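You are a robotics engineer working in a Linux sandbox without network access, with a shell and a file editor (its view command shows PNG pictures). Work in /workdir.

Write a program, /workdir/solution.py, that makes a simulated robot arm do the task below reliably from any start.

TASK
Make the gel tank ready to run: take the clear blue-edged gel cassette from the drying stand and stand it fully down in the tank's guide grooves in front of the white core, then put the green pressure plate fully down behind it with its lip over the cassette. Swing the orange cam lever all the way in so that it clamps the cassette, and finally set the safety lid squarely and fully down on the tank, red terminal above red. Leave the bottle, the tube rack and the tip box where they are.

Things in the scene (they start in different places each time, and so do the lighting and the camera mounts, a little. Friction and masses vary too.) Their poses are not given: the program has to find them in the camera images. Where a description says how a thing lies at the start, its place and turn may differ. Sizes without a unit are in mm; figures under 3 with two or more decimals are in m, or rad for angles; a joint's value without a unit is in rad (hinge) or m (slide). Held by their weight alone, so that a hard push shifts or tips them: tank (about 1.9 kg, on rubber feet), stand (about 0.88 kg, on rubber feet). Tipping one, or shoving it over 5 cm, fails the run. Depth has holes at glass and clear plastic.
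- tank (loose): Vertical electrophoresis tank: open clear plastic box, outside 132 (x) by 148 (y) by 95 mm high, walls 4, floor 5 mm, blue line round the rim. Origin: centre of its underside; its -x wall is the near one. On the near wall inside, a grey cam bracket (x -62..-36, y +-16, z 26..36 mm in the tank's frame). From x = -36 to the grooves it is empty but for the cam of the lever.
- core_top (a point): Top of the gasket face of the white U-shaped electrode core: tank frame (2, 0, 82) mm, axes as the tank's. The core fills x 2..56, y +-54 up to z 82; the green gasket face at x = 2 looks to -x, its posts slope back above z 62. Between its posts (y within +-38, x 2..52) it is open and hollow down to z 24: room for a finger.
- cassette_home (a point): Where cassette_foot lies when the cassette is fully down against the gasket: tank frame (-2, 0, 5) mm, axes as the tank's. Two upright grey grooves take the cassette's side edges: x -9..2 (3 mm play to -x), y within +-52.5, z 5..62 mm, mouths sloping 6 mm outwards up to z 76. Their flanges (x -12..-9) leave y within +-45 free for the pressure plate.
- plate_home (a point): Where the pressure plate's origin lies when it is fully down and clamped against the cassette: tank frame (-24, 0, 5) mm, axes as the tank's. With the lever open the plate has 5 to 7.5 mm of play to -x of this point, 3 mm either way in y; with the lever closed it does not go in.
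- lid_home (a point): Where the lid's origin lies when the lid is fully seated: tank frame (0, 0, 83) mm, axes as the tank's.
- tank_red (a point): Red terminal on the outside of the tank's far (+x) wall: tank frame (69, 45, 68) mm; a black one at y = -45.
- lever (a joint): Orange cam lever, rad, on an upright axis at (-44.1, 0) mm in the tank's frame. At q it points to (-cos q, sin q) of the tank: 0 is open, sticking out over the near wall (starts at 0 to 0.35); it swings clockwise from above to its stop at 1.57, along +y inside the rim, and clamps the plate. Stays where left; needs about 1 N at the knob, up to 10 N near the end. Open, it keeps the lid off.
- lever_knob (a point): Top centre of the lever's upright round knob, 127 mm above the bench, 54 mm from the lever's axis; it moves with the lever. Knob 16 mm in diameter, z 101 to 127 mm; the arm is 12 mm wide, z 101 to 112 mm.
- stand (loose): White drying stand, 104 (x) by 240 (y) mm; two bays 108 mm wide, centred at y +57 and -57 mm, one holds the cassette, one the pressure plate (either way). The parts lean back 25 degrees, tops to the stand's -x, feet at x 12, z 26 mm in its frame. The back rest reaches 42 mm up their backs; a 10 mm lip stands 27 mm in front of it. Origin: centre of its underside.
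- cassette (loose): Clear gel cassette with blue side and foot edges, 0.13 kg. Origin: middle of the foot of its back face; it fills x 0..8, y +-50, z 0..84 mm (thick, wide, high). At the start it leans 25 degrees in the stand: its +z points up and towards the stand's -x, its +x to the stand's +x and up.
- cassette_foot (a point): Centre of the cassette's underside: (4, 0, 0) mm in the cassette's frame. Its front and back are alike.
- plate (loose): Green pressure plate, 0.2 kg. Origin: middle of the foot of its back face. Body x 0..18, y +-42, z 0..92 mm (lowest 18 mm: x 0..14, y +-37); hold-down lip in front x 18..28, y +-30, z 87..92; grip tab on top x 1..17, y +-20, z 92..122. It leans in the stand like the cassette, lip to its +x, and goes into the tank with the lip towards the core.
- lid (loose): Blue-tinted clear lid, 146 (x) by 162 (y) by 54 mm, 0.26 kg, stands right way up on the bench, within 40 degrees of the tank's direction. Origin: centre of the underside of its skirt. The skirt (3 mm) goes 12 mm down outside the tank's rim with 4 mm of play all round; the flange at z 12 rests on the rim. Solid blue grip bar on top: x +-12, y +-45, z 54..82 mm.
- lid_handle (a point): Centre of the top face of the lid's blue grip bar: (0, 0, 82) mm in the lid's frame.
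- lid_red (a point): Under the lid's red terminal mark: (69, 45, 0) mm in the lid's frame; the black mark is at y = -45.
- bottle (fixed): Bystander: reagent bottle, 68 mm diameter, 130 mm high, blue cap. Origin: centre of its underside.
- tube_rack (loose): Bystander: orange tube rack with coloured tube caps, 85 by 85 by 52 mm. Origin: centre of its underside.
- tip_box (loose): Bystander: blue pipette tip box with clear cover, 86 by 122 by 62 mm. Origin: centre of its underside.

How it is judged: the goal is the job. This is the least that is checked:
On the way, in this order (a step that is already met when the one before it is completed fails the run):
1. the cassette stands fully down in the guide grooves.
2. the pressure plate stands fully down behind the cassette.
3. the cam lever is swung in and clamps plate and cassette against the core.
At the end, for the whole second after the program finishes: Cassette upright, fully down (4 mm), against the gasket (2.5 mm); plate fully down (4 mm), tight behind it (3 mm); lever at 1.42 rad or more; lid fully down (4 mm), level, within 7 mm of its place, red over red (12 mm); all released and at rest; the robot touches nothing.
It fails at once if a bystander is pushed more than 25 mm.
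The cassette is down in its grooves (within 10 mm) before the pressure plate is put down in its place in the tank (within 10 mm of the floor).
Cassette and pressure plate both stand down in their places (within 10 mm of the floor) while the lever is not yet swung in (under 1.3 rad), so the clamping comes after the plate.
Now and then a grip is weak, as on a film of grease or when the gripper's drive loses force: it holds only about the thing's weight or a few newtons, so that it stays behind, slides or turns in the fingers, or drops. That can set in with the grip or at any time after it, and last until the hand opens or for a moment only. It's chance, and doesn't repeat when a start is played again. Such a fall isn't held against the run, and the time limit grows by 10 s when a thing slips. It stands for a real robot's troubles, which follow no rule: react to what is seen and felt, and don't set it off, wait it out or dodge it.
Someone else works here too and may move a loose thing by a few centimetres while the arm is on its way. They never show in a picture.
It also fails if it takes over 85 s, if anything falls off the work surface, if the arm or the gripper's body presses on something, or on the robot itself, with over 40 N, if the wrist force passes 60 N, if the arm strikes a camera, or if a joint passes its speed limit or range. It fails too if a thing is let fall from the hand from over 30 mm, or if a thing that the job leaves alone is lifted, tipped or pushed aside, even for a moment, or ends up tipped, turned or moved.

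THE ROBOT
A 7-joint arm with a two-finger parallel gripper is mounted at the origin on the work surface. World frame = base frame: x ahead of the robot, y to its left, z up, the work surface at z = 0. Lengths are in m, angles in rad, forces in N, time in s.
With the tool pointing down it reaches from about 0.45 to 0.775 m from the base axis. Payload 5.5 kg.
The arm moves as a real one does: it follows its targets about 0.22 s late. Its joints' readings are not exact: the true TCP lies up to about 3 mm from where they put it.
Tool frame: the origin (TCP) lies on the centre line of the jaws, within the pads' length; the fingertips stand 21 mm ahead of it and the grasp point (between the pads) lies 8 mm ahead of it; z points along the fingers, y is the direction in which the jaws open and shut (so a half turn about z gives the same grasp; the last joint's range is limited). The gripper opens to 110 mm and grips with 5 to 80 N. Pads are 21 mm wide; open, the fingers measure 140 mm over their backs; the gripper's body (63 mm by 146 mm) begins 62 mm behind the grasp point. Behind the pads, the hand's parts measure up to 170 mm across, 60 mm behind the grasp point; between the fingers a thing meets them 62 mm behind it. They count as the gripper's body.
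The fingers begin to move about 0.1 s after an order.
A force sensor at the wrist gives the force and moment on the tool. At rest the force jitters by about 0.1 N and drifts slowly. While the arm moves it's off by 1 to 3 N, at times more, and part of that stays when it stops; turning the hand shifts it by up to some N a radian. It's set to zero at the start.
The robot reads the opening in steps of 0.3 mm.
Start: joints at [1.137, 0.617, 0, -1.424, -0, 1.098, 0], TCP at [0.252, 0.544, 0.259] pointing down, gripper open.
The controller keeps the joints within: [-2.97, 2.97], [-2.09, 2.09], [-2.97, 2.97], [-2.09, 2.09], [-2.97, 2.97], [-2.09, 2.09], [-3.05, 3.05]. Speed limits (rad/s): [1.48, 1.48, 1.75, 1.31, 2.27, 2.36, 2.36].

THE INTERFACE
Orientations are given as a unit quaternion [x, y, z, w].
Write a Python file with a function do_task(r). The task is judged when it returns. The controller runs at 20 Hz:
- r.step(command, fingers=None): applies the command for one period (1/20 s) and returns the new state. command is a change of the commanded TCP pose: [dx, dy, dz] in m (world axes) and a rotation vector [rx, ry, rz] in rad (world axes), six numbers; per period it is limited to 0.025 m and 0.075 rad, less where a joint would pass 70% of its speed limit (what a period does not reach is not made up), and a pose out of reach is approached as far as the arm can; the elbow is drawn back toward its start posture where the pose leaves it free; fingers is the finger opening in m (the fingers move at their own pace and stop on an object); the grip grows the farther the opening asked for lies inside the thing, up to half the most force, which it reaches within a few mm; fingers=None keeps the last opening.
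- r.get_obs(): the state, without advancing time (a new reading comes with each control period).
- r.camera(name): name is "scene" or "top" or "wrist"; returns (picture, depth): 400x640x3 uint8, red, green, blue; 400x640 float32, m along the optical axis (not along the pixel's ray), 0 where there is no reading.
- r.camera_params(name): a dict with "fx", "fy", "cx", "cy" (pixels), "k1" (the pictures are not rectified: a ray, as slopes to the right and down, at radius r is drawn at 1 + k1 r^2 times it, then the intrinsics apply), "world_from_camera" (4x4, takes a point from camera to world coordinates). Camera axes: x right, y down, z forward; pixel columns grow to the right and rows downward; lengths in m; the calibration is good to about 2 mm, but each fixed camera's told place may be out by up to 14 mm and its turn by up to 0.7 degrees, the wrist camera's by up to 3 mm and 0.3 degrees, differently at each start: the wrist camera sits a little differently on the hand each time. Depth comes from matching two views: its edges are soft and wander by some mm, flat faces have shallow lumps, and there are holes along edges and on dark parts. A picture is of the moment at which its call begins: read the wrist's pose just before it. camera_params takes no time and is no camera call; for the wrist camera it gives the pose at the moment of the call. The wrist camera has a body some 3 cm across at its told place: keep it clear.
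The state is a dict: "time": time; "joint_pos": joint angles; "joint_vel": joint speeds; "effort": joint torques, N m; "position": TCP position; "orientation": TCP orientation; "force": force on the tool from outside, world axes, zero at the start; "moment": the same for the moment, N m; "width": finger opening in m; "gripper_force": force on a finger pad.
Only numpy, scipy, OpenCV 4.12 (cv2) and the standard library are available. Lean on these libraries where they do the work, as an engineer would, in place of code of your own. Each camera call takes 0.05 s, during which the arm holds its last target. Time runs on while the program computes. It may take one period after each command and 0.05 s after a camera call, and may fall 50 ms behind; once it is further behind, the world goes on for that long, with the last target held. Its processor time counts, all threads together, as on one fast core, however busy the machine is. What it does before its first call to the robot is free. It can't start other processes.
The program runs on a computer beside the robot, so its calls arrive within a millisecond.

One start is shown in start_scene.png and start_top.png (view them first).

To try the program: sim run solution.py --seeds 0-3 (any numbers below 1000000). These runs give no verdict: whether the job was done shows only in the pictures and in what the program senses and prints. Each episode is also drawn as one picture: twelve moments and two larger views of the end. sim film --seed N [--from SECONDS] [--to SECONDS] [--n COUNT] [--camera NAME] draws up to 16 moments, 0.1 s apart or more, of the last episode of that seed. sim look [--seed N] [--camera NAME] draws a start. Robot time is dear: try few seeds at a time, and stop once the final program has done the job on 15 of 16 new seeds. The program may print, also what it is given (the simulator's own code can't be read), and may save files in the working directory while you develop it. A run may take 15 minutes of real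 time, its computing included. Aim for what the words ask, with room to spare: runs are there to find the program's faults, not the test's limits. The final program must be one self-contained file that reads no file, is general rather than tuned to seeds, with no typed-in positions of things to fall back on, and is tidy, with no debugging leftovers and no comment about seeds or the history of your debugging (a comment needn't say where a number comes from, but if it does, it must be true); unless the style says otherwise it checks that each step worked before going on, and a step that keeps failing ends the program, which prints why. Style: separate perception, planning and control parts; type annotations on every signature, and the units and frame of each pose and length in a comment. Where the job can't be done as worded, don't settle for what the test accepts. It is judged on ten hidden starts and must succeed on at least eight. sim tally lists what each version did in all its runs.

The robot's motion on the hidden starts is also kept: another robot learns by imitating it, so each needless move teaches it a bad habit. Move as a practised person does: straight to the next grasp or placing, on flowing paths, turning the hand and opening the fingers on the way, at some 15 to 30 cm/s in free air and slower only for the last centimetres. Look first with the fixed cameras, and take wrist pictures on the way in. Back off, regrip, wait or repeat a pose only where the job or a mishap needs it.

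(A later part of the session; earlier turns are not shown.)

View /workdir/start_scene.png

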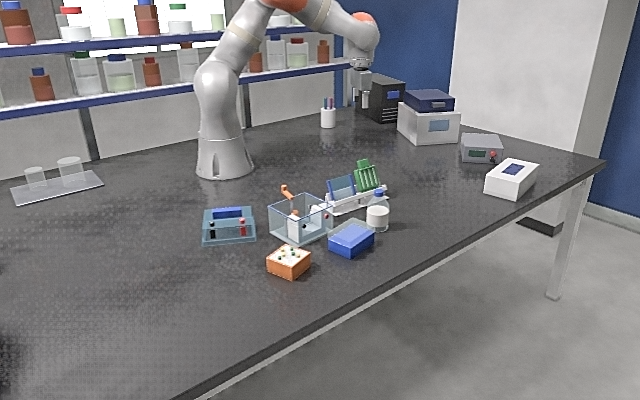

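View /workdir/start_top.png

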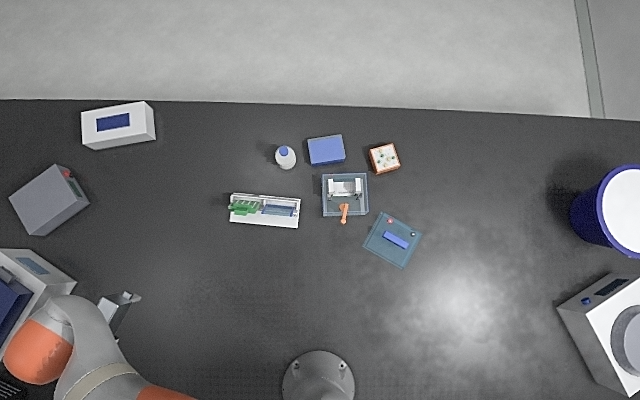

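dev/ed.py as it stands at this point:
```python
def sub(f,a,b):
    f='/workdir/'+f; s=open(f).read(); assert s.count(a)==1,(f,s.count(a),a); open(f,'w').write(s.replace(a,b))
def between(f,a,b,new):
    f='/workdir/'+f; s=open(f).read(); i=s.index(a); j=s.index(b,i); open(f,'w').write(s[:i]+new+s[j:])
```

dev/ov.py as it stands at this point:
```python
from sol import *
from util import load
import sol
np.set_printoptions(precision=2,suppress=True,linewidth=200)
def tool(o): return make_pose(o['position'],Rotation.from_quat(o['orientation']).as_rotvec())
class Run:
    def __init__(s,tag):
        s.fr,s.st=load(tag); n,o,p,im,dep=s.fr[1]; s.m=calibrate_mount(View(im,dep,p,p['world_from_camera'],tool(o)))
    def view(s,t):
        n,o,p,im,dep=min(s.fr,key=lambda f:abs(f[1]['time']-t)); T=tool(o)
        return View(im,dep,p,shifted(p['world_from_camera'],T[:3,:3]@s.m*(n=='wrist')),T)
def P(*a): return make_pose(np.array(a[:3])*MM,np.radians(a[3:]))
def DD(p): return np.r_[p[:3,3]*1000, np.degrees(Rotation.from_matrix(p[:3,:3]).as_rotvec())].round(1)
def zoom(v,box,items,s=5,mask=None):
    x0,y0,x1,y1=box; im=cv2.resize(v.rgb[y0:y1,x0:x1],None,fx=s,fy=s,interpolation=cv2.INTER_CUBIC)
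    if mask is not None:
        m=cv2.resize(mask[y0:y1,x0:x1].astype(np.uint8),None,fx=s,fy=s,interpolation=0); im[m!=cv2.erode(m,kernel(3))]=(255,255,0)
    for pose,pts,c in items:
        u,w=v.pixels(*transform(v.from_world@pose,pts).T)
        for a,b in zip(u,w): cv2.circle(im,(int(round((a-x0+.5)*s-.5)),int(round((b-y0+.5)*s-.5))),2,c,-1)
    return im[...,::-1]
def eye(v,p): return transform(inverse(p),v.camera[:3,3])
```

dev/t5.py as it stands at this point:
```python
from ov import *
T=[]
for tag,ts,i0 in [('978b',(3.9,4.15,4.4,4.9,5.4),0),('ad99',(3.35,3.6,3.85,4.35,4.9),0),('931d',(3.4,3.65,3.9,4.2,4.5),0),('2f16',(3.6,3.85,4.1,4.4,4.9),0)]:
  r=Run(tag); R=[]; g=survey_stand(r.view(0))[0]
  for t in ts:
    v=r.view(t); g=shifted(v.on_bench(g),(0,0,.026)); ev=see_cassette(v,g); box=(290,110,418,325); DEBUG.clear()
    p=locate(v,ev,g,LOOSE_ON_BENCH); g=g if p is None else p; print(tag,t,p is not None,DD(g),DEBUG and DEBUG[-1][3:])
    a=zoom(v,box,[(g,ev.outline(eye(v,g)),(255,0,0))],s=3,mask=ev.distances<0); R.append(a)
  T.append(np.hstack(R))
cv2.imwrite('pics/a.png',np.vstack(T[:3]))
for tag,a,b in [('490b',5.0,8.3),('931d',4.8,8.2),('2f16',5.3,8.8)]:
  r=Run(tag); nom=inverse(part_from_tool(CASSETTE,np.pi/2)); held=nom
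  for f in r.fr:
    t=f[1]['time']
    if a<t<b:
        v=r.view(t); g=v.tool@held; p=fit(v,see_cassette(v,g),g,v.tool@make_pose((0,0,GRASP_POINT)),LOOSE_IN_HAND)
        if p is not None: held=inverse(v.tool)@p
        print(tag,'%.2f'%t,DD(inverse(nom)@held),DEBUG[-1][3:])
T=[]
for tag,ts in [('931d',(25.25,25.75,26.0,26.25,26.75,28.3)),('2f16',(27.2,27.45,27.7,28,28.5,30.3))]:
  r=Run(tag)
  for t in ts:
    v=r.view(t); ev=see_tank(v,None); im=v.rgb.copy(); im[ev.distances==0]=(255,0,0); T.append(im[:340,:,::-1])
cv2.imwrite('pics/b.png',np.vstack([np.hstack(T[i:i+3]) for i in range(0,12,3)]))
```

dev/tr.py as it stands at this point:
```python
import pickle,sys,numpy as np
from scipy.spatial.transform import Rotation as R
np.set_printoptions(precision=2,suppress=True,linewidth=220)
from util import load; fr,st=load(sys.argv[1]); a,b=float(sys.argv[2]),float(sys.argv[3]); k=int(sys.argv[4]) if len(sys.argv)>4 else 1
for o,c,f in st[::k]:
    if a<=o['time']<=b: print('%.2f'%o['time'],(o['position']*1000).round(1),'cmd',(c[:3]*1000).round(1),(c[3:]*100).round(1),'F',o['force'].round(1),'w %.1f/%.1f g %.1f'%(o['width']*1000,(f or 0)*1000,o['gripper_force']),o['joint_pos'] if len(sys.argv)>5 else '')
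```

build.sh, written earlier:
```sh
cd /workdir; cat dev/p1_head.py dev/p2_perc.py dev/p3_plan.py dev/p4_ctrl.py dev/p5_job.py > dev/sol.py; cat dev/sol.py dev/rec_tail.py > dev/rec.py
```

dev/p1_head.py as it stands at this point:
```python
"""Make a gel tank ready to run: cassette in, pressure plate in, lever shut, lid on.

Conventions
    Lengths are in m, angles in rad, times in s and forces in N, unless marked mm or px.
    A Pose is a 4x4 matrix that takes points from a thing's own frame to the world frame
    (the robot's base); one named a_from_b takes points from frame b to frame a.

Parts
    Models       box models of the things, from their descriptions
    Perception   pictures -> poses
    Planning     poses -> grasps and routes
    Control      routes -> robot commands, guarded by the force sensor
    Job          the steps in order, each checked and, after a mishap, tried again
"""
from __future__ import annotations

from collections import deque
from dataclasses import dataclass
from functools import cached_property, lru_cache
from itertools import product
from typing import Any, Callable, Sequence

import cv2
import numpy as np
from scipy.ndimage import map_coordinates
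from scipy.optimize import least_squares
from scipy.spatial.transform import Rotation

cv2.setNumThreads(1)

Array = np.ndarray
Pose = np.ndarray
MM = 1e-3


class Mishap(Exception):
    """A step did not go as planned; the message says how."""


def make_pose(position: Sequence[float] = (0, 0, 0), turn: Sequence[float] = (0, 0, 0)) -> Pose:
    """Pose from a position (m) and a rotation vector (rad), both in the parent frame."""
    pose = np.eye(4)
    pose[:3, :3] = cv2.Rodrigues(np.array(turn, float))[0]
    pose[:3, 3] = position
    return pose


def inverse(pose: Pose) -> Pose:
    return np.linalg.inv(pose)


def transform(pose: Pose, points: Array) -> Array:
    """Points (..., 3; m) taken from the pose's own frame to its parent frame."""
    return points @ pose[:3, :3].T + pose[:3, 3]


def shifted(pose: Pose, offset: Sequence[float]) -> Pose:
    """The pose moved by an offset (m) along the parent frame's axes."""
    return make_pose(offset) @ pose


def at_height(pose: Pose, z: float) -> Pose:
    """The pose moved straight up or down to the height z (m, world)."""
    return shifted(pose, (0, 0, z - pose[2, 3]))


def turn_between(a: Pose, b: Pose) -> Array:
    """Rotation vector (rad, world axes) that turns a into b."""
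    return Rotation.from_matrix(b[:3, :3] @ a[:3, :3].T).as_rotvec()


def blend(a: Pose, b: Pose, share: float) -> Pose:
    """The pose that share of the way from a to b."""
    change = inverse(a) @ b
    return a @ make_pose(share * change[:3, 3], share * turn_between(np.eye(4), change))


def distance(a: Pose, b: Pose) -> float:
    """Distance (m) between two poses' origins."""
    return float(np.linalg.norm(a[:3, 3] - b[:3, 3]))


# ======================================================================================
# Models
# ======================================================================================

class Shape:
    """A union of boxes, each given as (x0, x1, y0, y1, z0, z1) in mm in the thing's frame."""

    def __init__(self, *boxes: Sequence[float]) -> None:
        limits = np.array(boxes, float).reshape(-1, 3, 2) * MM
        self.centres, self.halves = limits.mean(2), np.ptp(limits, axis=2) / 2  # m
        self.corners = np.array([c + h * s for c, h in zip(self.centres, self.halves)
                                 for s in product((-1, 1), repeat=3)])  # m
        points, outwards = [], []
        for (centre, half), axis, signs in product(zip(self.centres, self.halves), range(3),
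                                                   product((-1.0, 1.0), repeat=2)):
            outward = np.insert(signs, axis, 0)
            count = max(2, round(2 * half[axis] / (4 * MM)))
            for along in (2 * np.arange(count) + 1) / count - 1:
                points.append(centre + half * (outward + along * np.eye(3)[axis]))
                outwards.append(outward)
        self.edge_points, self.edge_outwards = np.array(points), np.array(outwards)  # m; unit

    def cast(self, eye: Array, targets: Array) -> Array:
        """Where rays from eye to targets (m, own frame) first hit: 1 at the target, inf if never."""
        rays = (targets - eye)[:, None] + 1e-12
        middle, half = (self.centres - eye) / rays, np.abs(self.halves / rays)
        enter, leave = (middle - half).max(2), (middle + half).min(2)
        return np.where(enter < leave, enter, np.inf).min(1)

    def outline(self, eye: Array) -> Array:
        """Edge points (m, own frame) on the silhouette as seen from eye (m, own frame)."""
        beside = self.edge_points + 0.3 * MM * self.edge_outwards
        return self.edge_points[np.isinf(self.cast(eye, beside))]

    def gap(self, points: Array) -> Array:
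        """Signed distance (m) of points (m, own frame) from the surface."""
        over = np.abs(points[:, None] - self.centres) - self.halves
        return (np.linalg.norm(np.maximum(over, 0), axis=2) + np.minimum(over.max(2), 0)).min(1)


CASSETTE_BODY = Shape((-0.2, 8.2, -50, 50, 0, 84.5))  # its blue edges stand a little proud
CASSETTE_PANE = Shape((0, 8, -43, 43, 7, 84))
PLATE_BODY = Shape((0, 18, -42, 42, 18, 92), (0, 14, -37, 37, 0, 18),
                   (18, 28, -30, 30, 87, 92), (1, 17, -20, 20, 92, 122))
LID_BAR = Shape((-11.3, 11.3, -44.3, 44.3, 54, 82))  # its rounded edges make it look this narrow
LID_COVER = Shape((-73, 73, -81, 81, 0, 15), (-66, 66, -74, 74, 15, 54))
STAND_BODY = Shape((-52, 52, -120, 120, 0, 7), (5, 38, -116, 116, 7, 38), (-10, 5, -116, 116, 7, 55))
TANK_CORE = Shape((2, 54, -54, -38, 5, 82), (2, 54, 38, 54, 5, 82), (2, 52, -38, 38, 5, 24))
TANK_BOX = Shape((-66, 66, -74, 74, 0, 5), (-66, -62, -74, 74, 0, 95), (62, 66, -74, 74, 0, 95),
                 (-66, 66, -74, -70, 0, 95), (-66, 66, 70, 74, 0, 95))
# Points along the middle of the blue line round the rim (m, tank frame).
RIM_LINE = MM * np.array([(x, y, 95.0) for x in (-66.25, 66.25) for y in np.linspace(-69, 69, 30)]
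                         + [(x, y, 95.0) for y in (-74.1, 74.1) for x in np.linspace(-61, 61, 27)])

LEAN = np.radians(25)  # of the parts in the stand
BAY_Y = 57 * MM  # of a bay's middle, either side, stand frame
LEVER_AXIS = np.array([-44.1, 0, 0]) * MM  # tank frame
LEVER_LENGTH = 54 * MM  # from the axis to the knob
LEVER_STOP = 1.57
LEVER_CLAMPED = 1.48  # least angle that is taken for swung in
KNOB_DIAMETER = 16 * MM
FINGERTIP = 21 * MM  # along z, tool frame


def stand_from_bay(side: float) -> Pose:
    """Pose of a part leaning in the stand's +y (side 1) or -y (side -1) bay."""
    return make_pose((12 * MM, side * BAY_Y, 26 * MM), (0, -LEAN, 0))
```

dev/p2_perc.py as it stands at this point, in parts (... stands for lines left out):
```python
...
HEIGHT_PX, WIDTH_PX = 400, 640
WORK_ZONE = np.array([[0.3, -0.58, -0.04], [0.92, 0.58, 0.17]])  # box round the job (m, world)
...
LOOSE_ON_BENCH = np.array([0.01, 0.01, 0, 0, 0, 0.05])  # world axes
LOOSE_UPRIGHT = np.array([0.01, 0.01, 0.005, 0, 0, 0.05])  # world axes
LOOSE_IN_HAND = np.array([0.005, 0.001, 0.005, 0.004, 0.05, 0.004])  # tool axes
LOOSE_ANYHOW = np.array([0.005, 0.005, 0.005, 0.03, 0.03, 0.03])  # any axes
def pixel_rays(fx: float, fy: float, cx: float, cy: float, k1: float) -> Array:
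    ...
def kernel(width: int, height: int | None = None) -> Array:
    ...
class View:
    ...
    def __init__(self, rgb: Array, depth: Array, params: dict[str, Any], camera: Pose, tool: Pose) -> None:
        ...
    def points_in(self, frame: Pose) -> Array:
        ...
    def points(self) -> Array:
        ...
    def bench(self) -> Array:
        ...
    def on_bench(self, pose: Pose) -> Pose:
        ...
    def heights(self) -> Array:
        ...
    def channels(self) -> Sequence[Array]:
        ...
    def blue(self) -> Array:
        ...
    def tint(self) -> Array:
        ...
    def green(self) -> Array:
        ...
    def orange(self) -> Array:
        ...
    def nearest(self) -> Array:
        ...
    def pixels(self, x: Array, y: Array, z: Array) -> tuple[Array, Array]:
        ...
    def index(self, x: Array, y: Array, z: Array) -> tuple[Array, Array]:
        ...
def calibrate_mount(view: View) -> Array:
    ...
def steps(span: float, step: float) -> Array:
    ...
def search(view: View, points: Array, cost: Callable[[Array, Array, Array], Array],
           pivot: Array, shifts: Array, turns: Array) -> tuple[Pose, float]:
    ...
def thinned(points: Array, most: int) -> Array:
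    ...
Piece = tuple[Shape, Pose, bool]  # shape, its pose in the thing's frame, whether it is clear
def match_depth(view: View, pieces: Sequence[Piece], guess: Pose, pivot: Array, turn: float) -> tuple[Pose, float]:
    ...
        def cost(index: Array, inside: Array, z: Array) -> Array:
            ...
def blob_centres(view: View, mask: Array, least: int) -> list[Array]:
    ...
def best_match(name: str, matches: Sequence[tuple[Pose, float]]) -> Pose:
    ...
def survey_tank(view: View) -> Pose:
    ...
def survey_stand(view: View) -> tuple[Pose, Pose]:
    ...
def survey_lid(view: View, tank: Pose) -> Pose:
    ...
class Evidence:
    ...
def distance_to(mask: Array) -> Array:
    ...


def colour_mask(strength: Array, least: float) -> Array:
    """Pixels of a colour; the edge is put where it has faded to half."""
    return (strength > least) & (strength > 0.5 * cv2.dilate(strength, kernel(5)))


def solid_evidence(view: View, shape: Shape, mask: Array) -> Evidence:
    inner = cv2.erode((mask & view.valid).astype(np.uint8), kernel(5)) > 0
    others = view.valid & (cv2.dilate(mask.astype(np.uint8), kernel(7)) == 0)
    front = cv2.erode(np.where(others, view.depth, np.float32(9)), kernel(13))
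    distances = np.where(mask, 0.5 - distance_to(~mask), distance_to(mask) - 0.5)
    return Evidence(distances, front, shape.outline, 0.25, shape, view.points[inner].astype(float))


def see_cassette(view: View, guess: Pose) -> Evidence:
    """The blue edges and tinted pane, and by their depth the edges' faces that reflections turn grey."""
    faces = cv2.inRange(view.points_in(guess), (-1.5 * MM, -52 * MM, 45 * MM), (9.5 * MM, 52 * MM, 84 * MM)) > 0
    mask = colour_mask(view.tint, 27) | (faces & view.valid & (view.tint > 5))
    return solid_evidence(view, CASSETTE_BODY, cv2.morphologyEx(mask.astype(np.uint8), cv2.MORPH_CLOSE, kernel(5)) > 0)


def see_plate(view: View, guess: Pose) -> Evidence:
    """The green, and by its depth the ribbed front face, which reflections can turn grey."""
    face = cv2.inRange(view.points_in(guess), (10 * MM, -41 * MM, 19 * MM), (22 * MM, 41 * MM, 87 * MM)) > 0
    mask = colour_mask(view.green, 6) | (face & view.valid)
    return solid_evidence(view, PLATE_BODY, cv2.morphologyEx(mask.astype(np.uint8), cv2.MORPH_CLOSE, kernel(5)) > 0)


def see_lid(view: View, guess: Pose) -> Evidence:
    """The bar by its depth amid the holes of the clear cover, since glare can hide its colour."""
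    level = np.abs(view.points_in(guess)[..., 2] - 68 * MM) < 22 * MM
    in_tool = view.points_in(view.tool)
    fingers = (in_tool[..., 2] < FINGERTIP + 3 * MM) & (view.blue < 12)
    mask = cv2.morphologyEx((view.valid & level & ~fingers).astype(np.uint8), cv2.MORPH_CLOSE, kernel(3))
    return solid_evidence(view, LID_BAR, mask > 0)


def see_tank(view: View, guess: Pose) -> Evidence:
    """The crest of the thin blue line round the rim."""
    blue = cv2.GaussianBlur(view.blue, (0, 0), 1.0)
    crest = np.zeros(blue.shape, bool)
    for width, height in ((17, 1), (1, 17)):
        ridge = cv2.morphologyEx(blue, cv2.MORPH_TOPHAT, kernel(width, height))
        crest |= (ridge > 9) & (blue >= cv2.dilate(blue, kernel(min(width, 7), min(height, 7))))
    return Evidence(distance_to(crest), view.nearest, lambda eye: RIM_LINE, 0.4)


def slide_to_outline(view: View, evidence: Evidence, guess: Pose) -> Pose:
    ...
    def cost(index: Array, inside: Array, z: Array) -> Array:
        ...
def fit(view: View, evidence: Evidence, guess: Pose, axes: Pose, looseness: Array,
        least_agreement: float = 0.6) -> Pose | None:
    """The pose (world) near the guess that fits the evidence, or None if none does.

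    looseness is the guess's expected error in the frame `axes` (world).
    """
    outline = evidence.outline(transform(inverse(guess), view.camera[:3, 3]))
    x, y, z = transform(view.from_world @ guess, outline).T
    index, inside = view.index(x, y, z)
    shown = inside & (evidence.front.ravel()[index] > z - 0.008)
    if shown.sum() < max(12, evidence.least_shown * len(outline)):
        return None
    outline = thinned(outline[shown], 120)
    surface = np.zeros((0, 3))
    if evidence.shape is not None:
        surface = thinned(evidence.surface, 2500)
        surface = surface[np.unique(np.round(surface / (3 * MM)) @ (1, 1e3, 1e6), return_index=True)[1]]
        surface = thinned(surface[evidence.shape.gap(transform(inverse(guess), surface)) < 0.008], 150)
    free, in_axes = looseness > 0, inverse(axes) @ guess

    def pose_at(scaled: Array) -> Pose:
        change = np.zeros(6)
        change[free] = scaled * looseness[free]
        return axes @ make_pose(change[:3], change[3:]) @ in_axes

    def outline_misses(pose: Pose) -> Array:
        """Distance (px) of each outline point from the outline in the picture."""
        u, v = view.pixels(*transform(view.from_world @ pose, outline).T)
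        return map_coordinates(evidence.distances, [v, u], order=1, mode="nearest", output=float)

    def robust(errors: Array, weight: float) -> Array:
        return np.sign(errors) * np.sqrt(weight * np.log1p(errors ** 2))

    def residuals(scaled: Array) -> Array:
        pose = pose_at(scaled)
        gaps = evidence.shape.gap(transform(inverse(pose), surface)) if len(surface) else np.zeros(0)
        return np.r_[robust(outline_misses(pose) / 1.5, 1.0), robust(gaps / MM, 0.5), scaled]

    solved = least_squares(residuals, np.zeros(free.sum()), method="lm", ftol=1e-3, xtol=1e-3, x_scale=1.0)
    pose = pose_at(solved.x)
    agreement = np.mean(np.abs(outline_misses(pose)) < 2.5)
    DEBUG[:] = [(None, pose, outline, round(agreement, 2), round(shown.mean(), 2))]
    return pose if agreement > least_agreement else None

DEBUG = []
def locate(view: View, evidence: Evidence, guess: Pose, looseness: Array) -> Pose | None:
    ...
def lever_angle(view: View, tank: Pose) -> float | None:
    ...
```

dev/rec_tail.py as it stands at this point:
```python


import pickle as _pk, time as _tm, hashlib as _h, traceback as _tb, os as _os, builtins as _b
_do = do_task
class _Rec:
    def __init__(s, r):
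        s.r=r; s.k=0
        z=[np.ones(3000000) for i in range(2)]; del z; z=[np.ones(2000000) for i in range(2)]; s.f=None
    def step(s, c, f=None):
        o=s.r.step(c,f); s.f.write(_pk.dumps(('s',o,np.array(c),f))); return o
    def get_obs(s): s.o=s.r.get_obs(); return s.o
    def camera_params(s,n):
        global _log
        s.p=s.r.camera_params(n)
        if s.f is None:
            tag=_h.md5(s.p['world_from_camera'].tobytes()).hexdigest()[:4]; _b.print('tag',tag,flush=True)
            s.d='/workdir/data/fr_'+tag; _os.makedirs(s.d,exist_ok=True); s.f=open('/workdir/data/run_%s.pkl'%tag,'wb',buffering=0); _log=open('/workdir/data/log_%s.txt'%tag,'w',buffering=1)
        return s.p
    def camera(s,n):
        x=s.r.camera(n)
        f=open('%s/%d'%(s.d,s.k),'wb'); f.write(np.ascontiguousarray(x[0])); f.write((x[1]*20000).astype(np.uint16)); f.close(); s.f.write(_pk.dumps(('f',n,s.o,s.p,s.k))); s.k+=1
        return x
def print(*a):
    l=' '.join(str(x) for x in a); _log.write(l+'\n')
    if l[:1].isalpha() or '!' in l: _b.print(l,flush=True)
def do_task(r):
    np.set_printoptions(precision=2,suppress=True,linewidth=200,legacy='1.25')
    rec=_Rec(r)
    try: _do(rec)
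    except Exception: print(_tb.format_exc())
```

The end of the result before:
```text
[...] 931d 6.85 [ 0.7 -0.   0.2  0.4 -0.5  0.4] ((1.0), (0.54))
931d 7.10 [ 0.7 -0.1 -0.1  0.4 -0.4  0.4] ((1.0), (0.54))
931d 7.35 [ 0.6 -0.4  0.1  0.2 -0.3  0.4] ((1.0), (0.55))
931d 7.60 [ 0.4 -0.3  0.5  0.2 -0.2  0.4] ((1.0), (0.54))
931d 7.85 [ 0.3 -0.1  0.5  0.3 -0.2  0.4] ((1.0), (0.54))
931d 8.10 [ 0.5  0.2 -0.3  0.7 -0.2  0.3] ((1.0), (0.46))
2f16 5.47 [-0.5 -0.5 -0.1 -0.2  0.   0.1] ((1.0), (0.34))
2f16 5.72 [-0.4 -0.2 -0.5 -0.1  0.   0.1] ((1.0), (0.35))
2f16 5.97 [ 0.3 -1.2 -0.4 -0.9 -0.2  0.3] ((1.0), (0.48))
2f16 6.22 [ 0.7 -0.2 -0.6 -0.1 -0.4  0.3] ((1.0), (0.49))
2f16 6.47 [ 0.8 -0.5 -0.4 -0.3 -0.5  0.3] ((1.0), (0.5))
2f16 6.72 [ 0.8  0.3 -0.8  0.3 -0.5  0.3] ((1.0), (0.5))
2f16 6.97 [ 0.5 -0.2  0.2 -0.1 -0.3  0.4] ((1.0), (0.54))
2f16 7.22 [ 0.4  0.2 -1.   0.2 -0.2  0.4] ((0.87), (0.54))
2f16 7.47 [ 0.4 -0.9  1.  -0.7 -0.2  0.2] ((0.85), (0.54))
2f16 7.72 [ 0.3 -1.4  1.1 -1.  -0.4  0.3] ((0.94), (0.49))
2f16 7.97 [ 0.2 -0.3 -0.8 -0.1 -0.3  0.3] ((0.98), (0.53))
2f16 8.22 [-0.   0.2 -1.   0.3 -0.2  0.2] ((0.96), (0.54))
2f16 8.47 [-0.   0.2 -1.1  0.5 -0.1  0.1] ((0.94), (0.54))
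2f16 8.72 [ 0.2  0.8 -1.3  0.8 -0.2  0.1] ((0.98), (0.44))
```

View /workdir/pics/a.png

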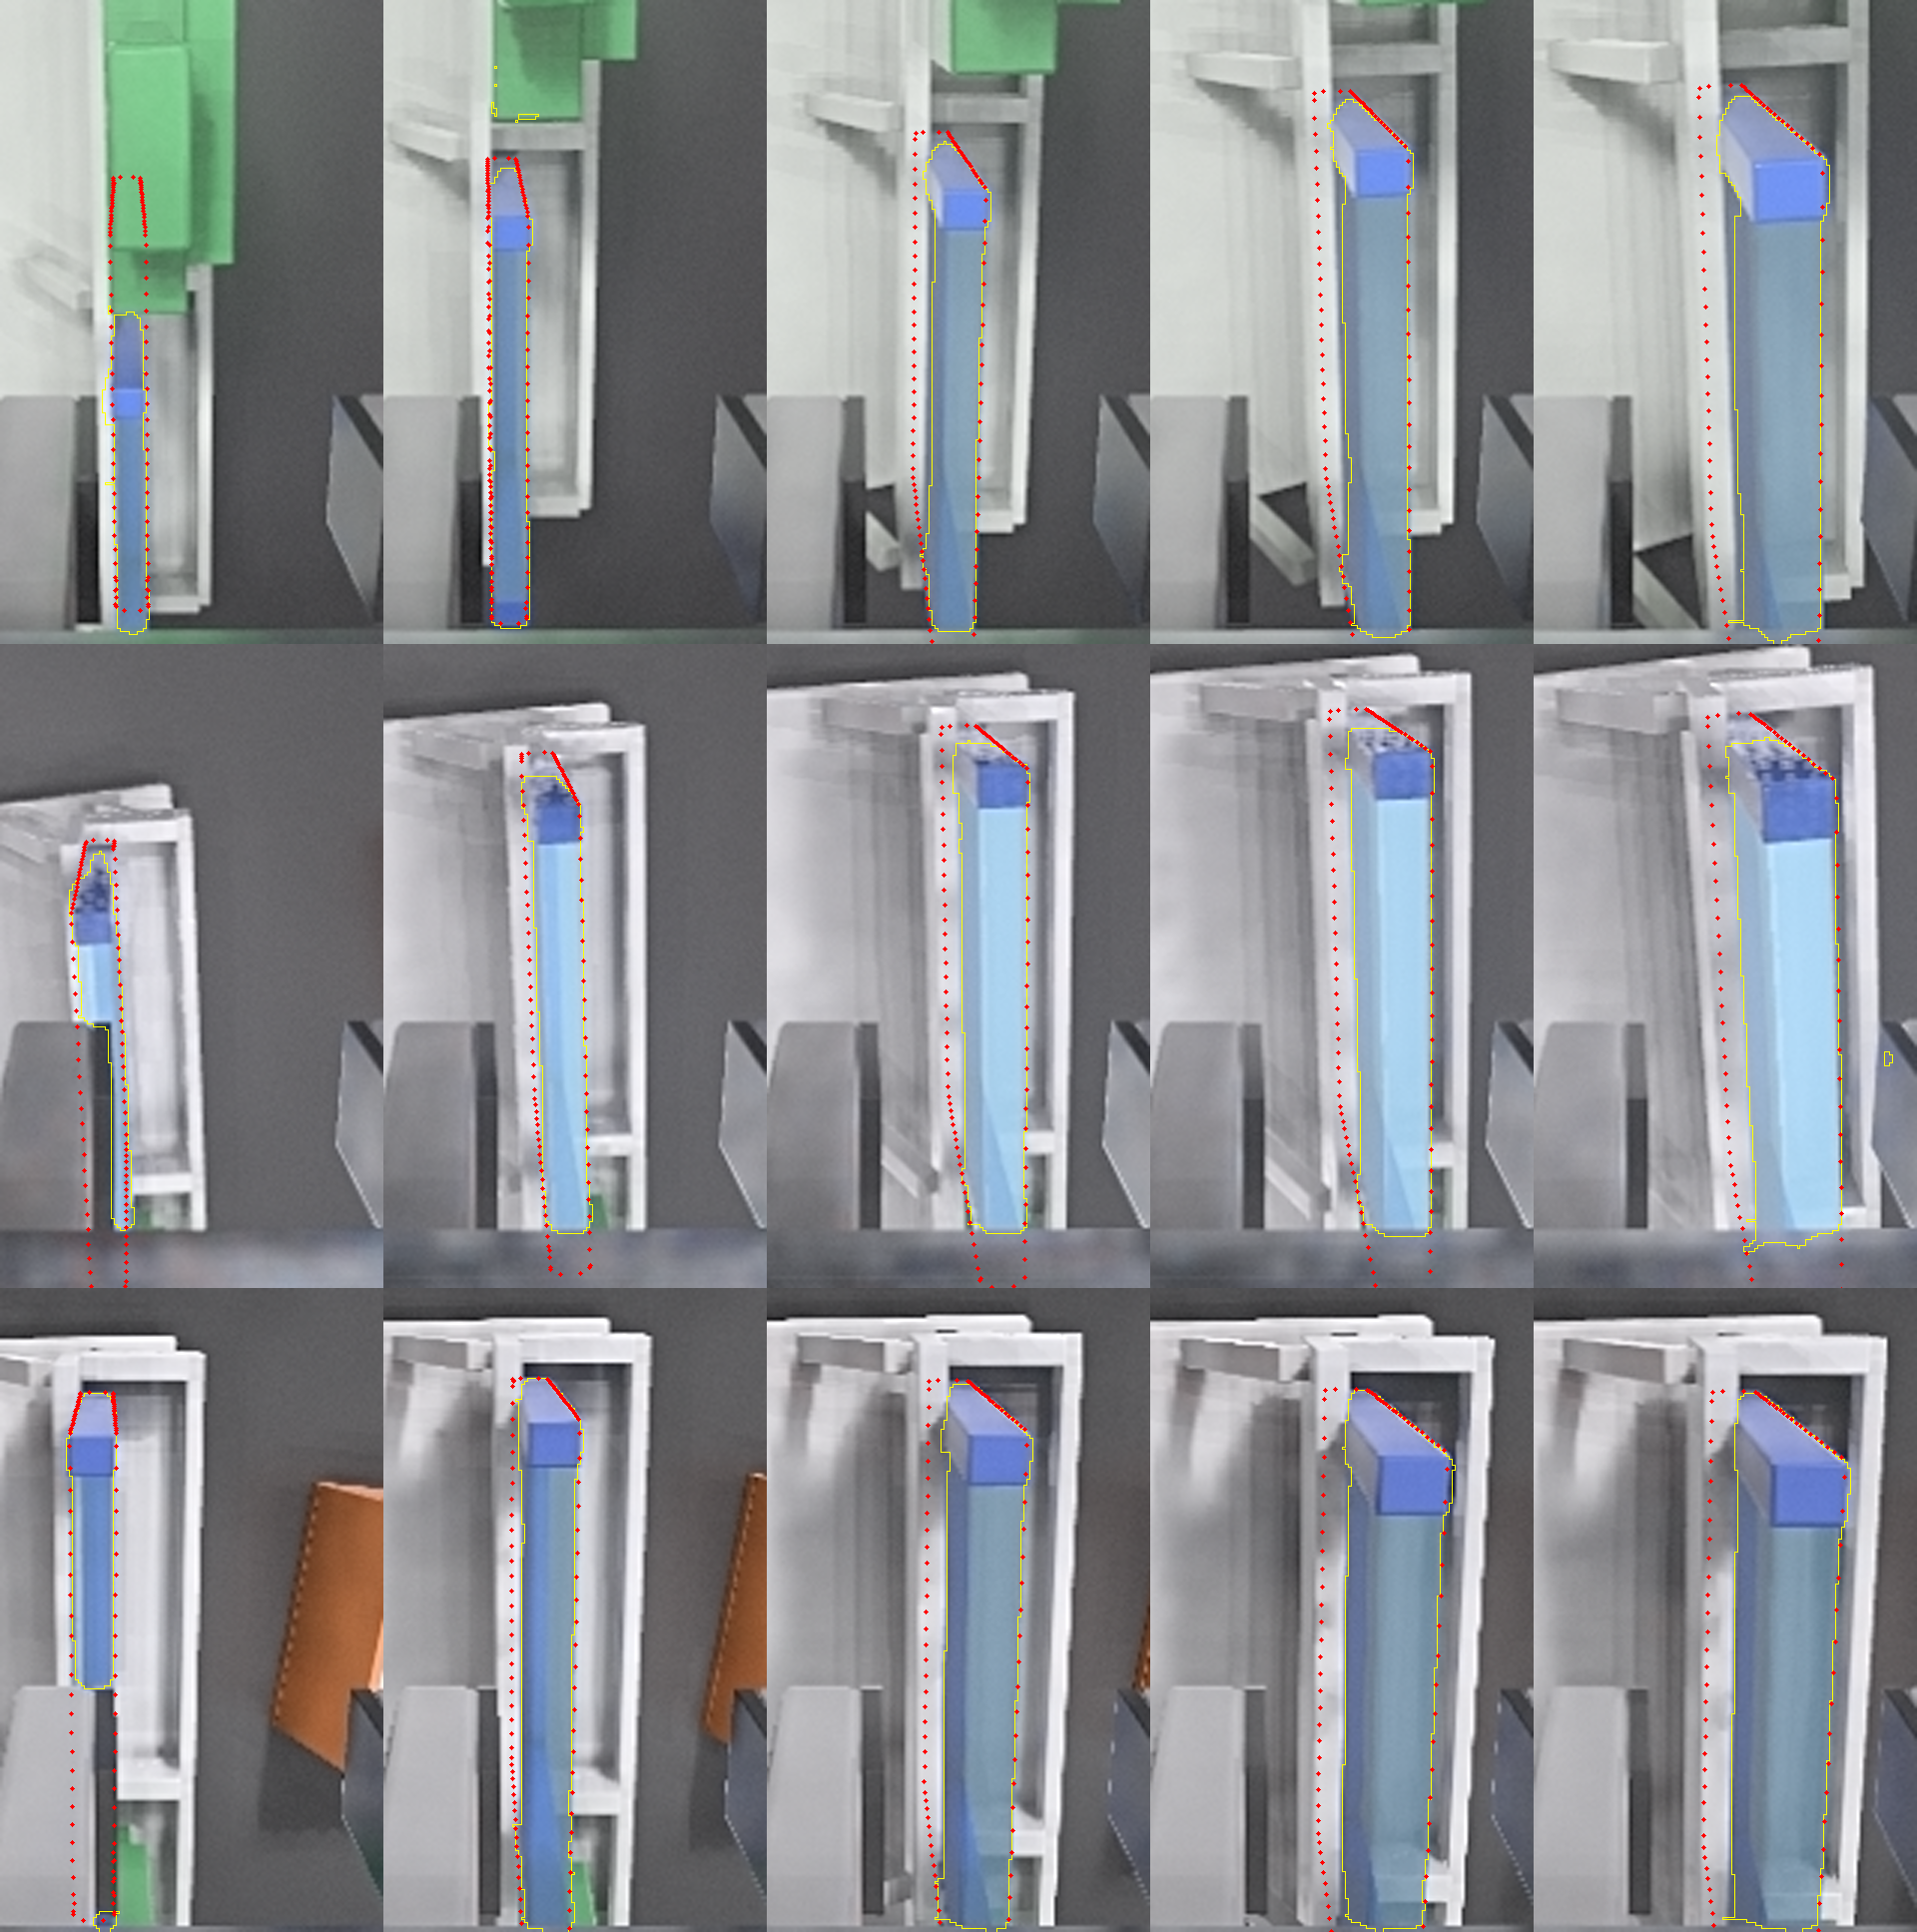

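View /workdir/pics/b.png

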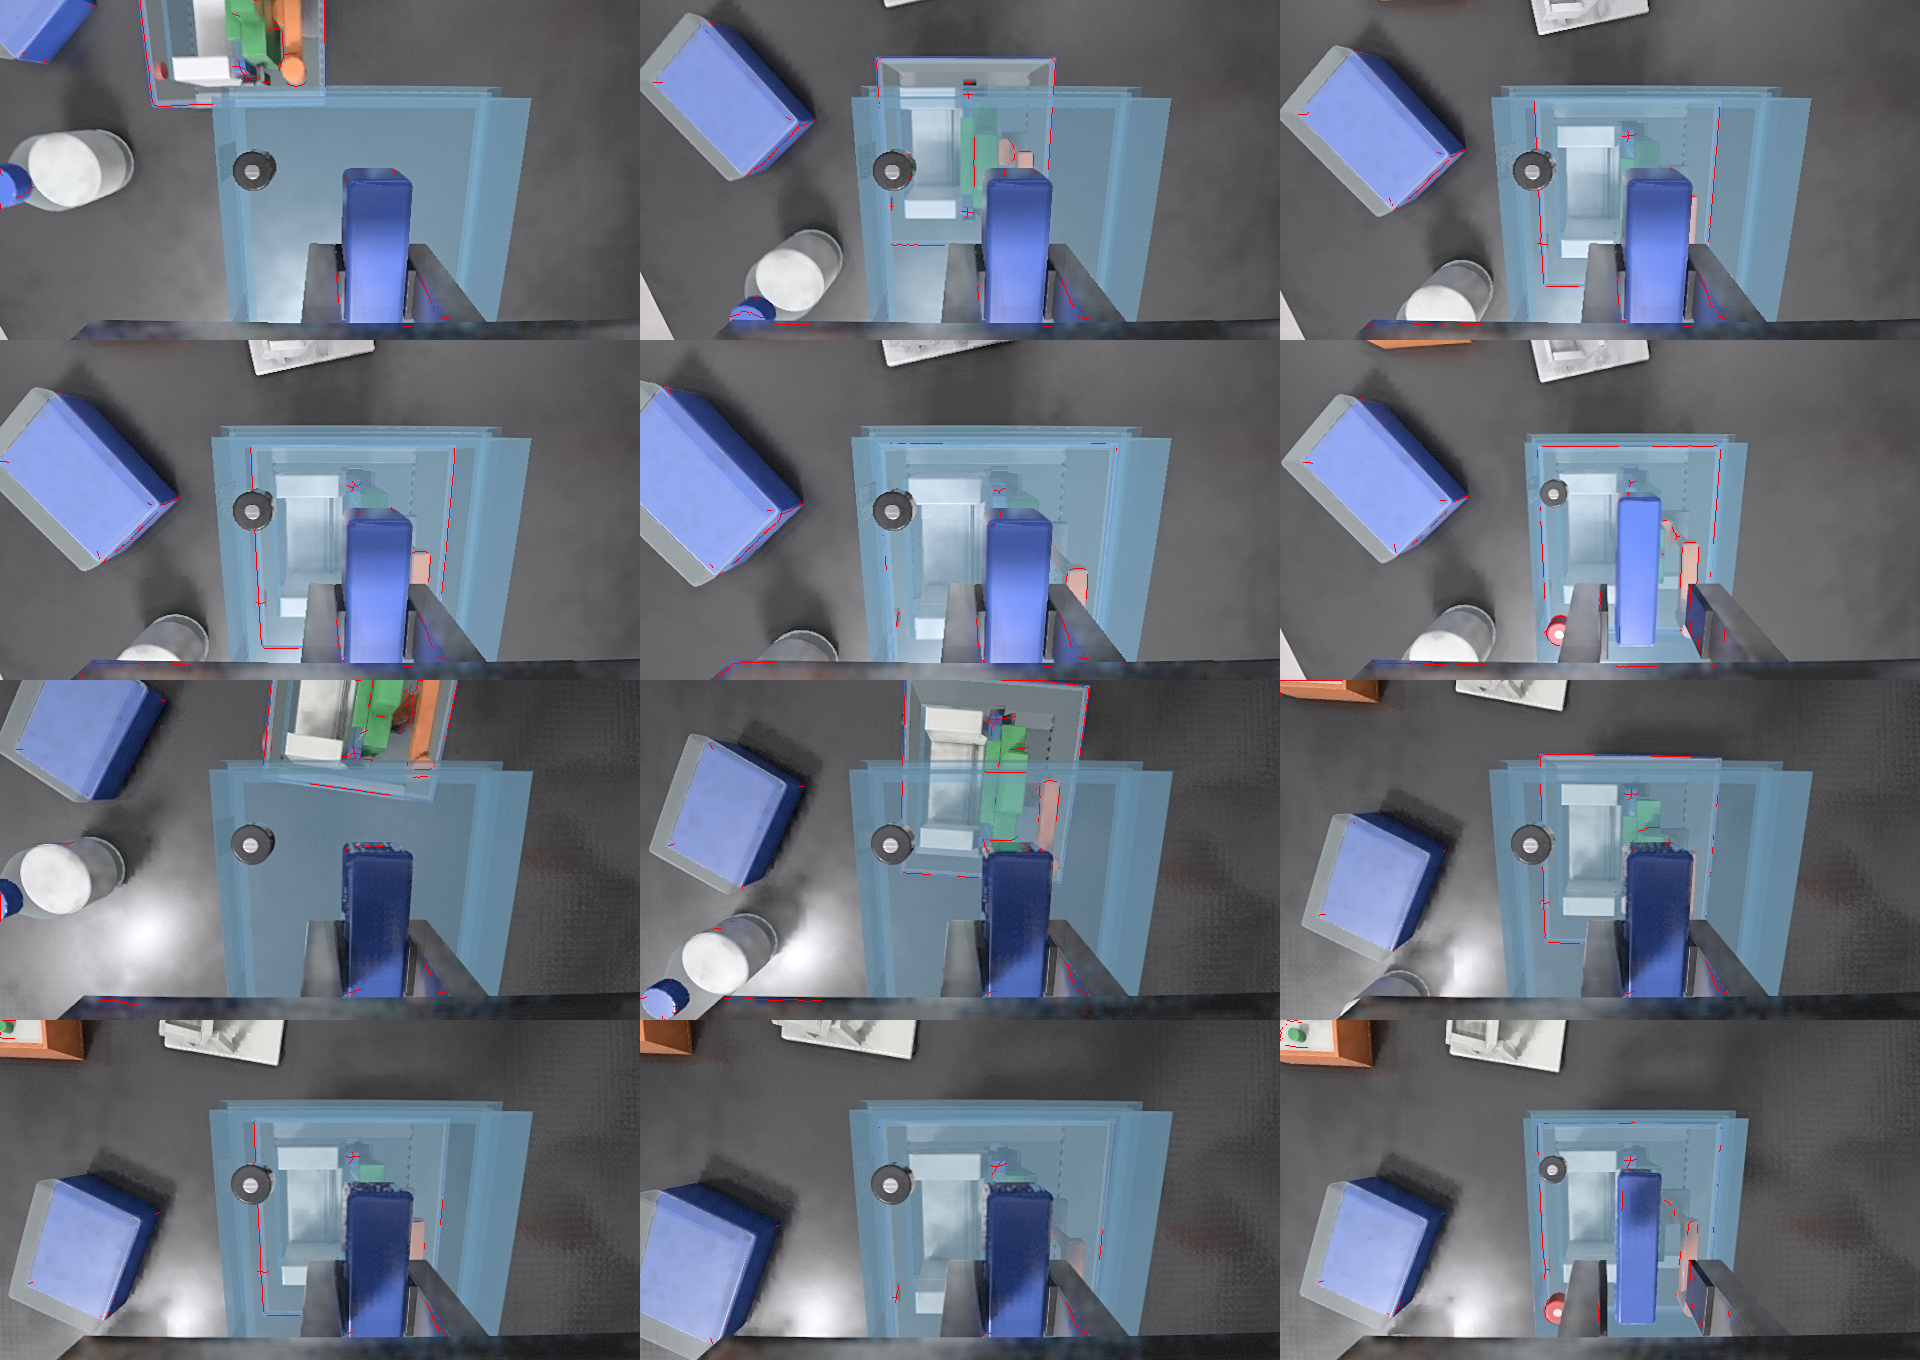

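```bash
cd /workdir/dev; python3 - <<'E'
from ed import *
sub('dev/p1_head.py',"CASSETTE_PANE =","CASSETTE_EDGES = Shape((-0.2, 8.2, -50, -43, 0, 84.5), (-0.2, 8.2, 43, 50, 0, 84.5), (0, 8, -43, 43, 0, 7))\nCASSETTE_PANE =")
P='dev/p2_perc.py'
sub(P,"def solid_evidence(view: View, shape: Shape, mask: Array) -> Evidence:\n","def solid_evidence(view: View, mask: Array, body: Shape, opaque: Shape) -> Evidence:\n    \"\"\"Evidence from the mask of a body, of which the opaque boxes give depth.\"\"\"\n    mask = cv2.morphologyEx(mask.astype(np.uint8), cv2.MORPH_CLOSE, kernel(5)) > 0\n")
sub(P,"shape.outline, 0.25, shape,","body.outline, 0.25, opaque,")
sub(P,"solid_evidence(view, CASSETTE_BODY, cv2.morphologyEx(mask.astype(np.uint8), cv2.MORPH_CLOSE, kernel(5)) > 0)","solid_evidence(view, mask, CASSETTE_BODY, CASSETTE_EDGES)")
sub(P,"solid_evidence(view, PLATE_BODY, cv2.morphologyEx(mask.astype(np.uint8), cv2.MORPH_CLOSE, kernel(5)) > 0)","solid_evidence(view, mask, PLATE_BODY, PLATE_BODY)")
between(P,"    mask = cv2.morphologyEx((view.valid & level","\n\ndef see_tank","    return solid_evidence(view, view.valid & level & ~fingers, LID_BAR, LID_BAR)\n")
sub(P,"(ridge > 9)","(ridge > 4.5)")
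sub(P,"    return pose if agreement >","    if evidence.shape is not None and np.sum(np.abs(evidence.shape.gap(transform(inverse(pose), surface))) < 2 * MM) < 6:\n        return None\n    return pose if agreement >")
E
sh build.sh; cd ..; cat > dev/t5.py <<'E'
from ov import *
rng=np.random.default_rng(0)
def trial(v,truth,see,n=6):
    out=[]
    for i in range(n):
        a=rng.uniform(0,6.28); g=shifted(truth,(0.035*np.cos(a),0.035*np.sin(a),0))@make_pose(turn=inverse(truth)[:3,2]*rng.uniform(-.1,.1)) if i else truth
        DEBUG.clear(); p=locate(v,see(v,g),g,LOOSE_ON_BENCH); out.append('  -  ' if p is None else '%5.1f'%(distance(p,truth)*1000))
        if i==0: d=DEBUG and DEBUG[-1][3:]
    return ' '.join(out),d
for tag,a,b,tank in [('931d',25,27.2,P(569,72,-3.3,0,0,-11.5)),('2f16',26.9,29.1,None)]:
  r=Run(tag)
  if tank is None:
    l=[x for x in open('data/log_%s.txt'%tag) if ' tank ' in x and float(x.split()[0])<20][-1]; tank=P(*map(float,l.split('[')[1].split(']')[0].split()))
  for f in r.fr:
    t=f[1]['time']
    if a<t<b: v=r.view(t); print(tag,'%.2f'%t,(v.tool[:3,3]-tank[:3,3])*1000,*trial(v,v.on_bench(tank),see_tank))
for tag,a,b,c in [('978b',3.5,5.3,P(545.3,-448.9,22.4,-1.5,-25,-6.6)),('ad99',3,4.8,P(553.8,-189,24.4,-.3,-25,-1.4)),('931d',3,4.6,P(576.5,-137,22.9,-.2,-25,-.8))]:
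  r=Run(tag)
  for f in r.fr:
    t=f[1]['time']
    if a<t<b: v=r.view(t); print(tag,'%.2f'%t,(v.tool[:3,3]-c[:3,3])*1000,*trial(v,c,see_cassette))
E
python3 dev/t5.py | sed 's/np.float64//g'; python3 dev/tr.py 931d 6.7 6.85;python3 dev/tr.py 2f16 2.05 2.15
```

```text
931d 25.25 [-50.29 162.49 237.8 ]   1.6   1.5   1.6   1.6   1.6   1.6 ((0.91), (0.49))
931d 25.50 [-30.01  98.08 240.23]   1.0   1.1   1.1   1.1   1.0   1.1 ((0.96), (0.59))
931d 25.75 [-10.53  35.37 238.38]   1.5   1.5   1.5   1.5   1.5   1.5 ((0.99), (0.67))
931d 26.00 [ -1.77   4.4  220.62]   0.8   0.8   0.8   0.9   0.8   0.8 ((0.65), (0.68))
931d 26.25 [ -0.88  -0.87 197.03]   0.9   0.9   0.9   0.9   0.9   0.9 ((0.88), (0.68))
931d 26.50 [ -0.88  -0.81 176.58]   1.1   1.1   1.1   1.1   1.1   1.1 ((0.84), (0.64))
931d 26.75 [ -0.98  -0.53 165.65]   0.8   0.8   0.8   0.8   0.8   0.8 ((0.74), (0.63))
931d 27.00 [ -1.03  -0.55 161.78]   0.8   0.8   0.8   0.8   0.8   0.8 ((0.77), (0.62))
2f16 26.97 [-22.92 209.47 240.44]   -     -     -     -     -     -   []
2f16 27.22 [-15.11 140.07 240.44]   1.3   1.3   1.3   1.3   1.3   1.3 ((0.88), (0.52))
2f16 27.47 [ -7.21  70.83 240.36]   1.2   1.2   1.1   1.1   1.1   1.1 ((0.86), (0.63))
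2f16 27.72 [ -1.21  16.87 232.13]   1.0   1.0   1.0   1.0   1.0   1.0 ((0.95), (0.7))
2f16 27.97 [  0.11   0.96 209.62]   0.6   0.6   0.6   0.6   0.6   0.6 ((0.83), (0.68))
2f16 28.22 [  0.1   -1.26 186.98]   0.4   0.4   0.4   0.4   0.4   0.4 ((0.81), (0.63))
2f16 28.47 [ -0.12  -1.5  170.83]   0.5   0.5   0.5   0.5   0.4   0.5 ((0.77), (0.61))
2f16 28.72 [ -0.18  -1.53 164.05]   -     -     -     -     -     -   ((0.51), (0.61))
2f16 28.97 [ -0.16  -1.53 161.72]   -     -     -     -     -     -   ((0.56), (0.61))
978b 3.65 [-56.26 148.58 187.05]   -     -     -     -     -     -   []
978b 3.90 [-55.59  79.51 182.04]   0.8   -     -     -     0.9   -   ((1.0), (0.33))
978b 4.15 [-56.07  33.17 165.29]   0.1   0.4   -     0.5   0.4   0.3 ((1.0), (0.43))
978b 4.40 [-56.49  22.42 134.25]   0.3   0.6   0.6   0.4   0.6   0.4 ((1.0), (0.49))
978b 4.65 [-55.96  19.47 118.85]   0.1   0.1   0.3   0.2   0.1   0.2 ((1.0), (0.44))
978b 4.90 [-50.02  11.2  108.02]   0.1   0.7   0.1   0.3   0.1   0.1 ((1.0), (0.47))
978b 5.15 [-40.78   6.42  90.29]   0.0   0.1   0.0   0.1   0.1   0.1 ((1.0), (0.41))
ad99 3.10 [-37.75  92.29 183.07]   -     -     -     -     -     -   []
ad99 3.35 [-47.6   42.74 169.12]   0.3   3.4   3.4   0.3   -     3.4 ((0.98), (0.5))
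ad99 3.60 [-53.79  15.99 137.22]   0.6   0.4   0.5   0.4   -     -   ((0.93), (0.41))
ad99 3.85 [-56.01   7.19 119.1 ]   0.2   0.3   0.3   0.3   -     0.4 ((0.93), (0.44))
ad99 4.10 [-55.79   4.43 114.54]   0.4   0.4   0.3   0.3   0.3   0.3 ((0.98), (0.43))
ad99 4.35 [-50.23   3.33 103.69]   0.3   -     0.6   0.3   0.3   0.3 ((0.92), (0.4))
ad99 4.60 [-40.48   2.52  86.28]   0.4   0.4   0.4   0.4   1.0   0.4 ((0.91), (0.33))
931d 3.15 [-35.77  26.6  168.26]   1.1   1.0   1.0   1.1   1.0   0.9 ((1.0), (0.36))
931d 3.40 [-36.72   6.71 140.78]   0.5   0.5   0.5   -     0.5   0.8 ((1.0), (0.51))
931d 3.65 [-41.77   2.4  119.15]   0.1   0.1   0.7   0.1   0.7   0.0 ((1.0), (0.45))
931d 3.90 [-38.85   1.55  96.87]   0.3   0.6   0.6   0.6   0.8   0.3 ((1.0), (0.42))
931d 4.15 [-32.26   1.51  79.51]   0.1   0.0   0.1   0.0   0.1   0.1 ((1.0), (0.36))
931d 4.40 [-29.78   1.34  73.52]   0.1   0.1   0.2   0.1   0.2   0.2 ((1.0), (0.34))
6.70 [549.5  64.4 226.1] cmd [  0.1   0.1 -11.5] [0.1 0.1 0.1] F [ 0.2  2.3 -1.8] w 7.7/5.6 g 40.0 
6.75 [549.2  70.  222. ] cmd [ 0.1  0.1 -6.8] [0.1 0.2 0. ] F [ 0.6  1.9 -0.1] w 7.7/5.7 g 40.0 
6.80 [548.9  74.1 216.8] cmd [ 0.1  0.  -6.4] [0.  0.1 0. ] F [ 0.8  1.6 -1. ] w 7.7/6.0 g 40.0 
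6.85 [548.8  76.8 210.9] cmd [ 0.1  0.  -8.6] [0.  0.1 0. ] F [ 0.3  0.8 -0.7] w 7.7/6.5 g 40.0 
2.08 [464.7 142.8 231.2] cmd [  3.2 -13.4  -0.8] [-0.2 -0.6  0.4] F [-0.   0.7  0.2] w 35.9/36.0 g 0.0 
2.13 [470.8 130.6 230.4] cmd [  2.3 -13.8  -0.8] [-0.2 -0.6  0.4] F [ 0.3 -0.   0.2] w 35.9/36.0 g 0.0
```

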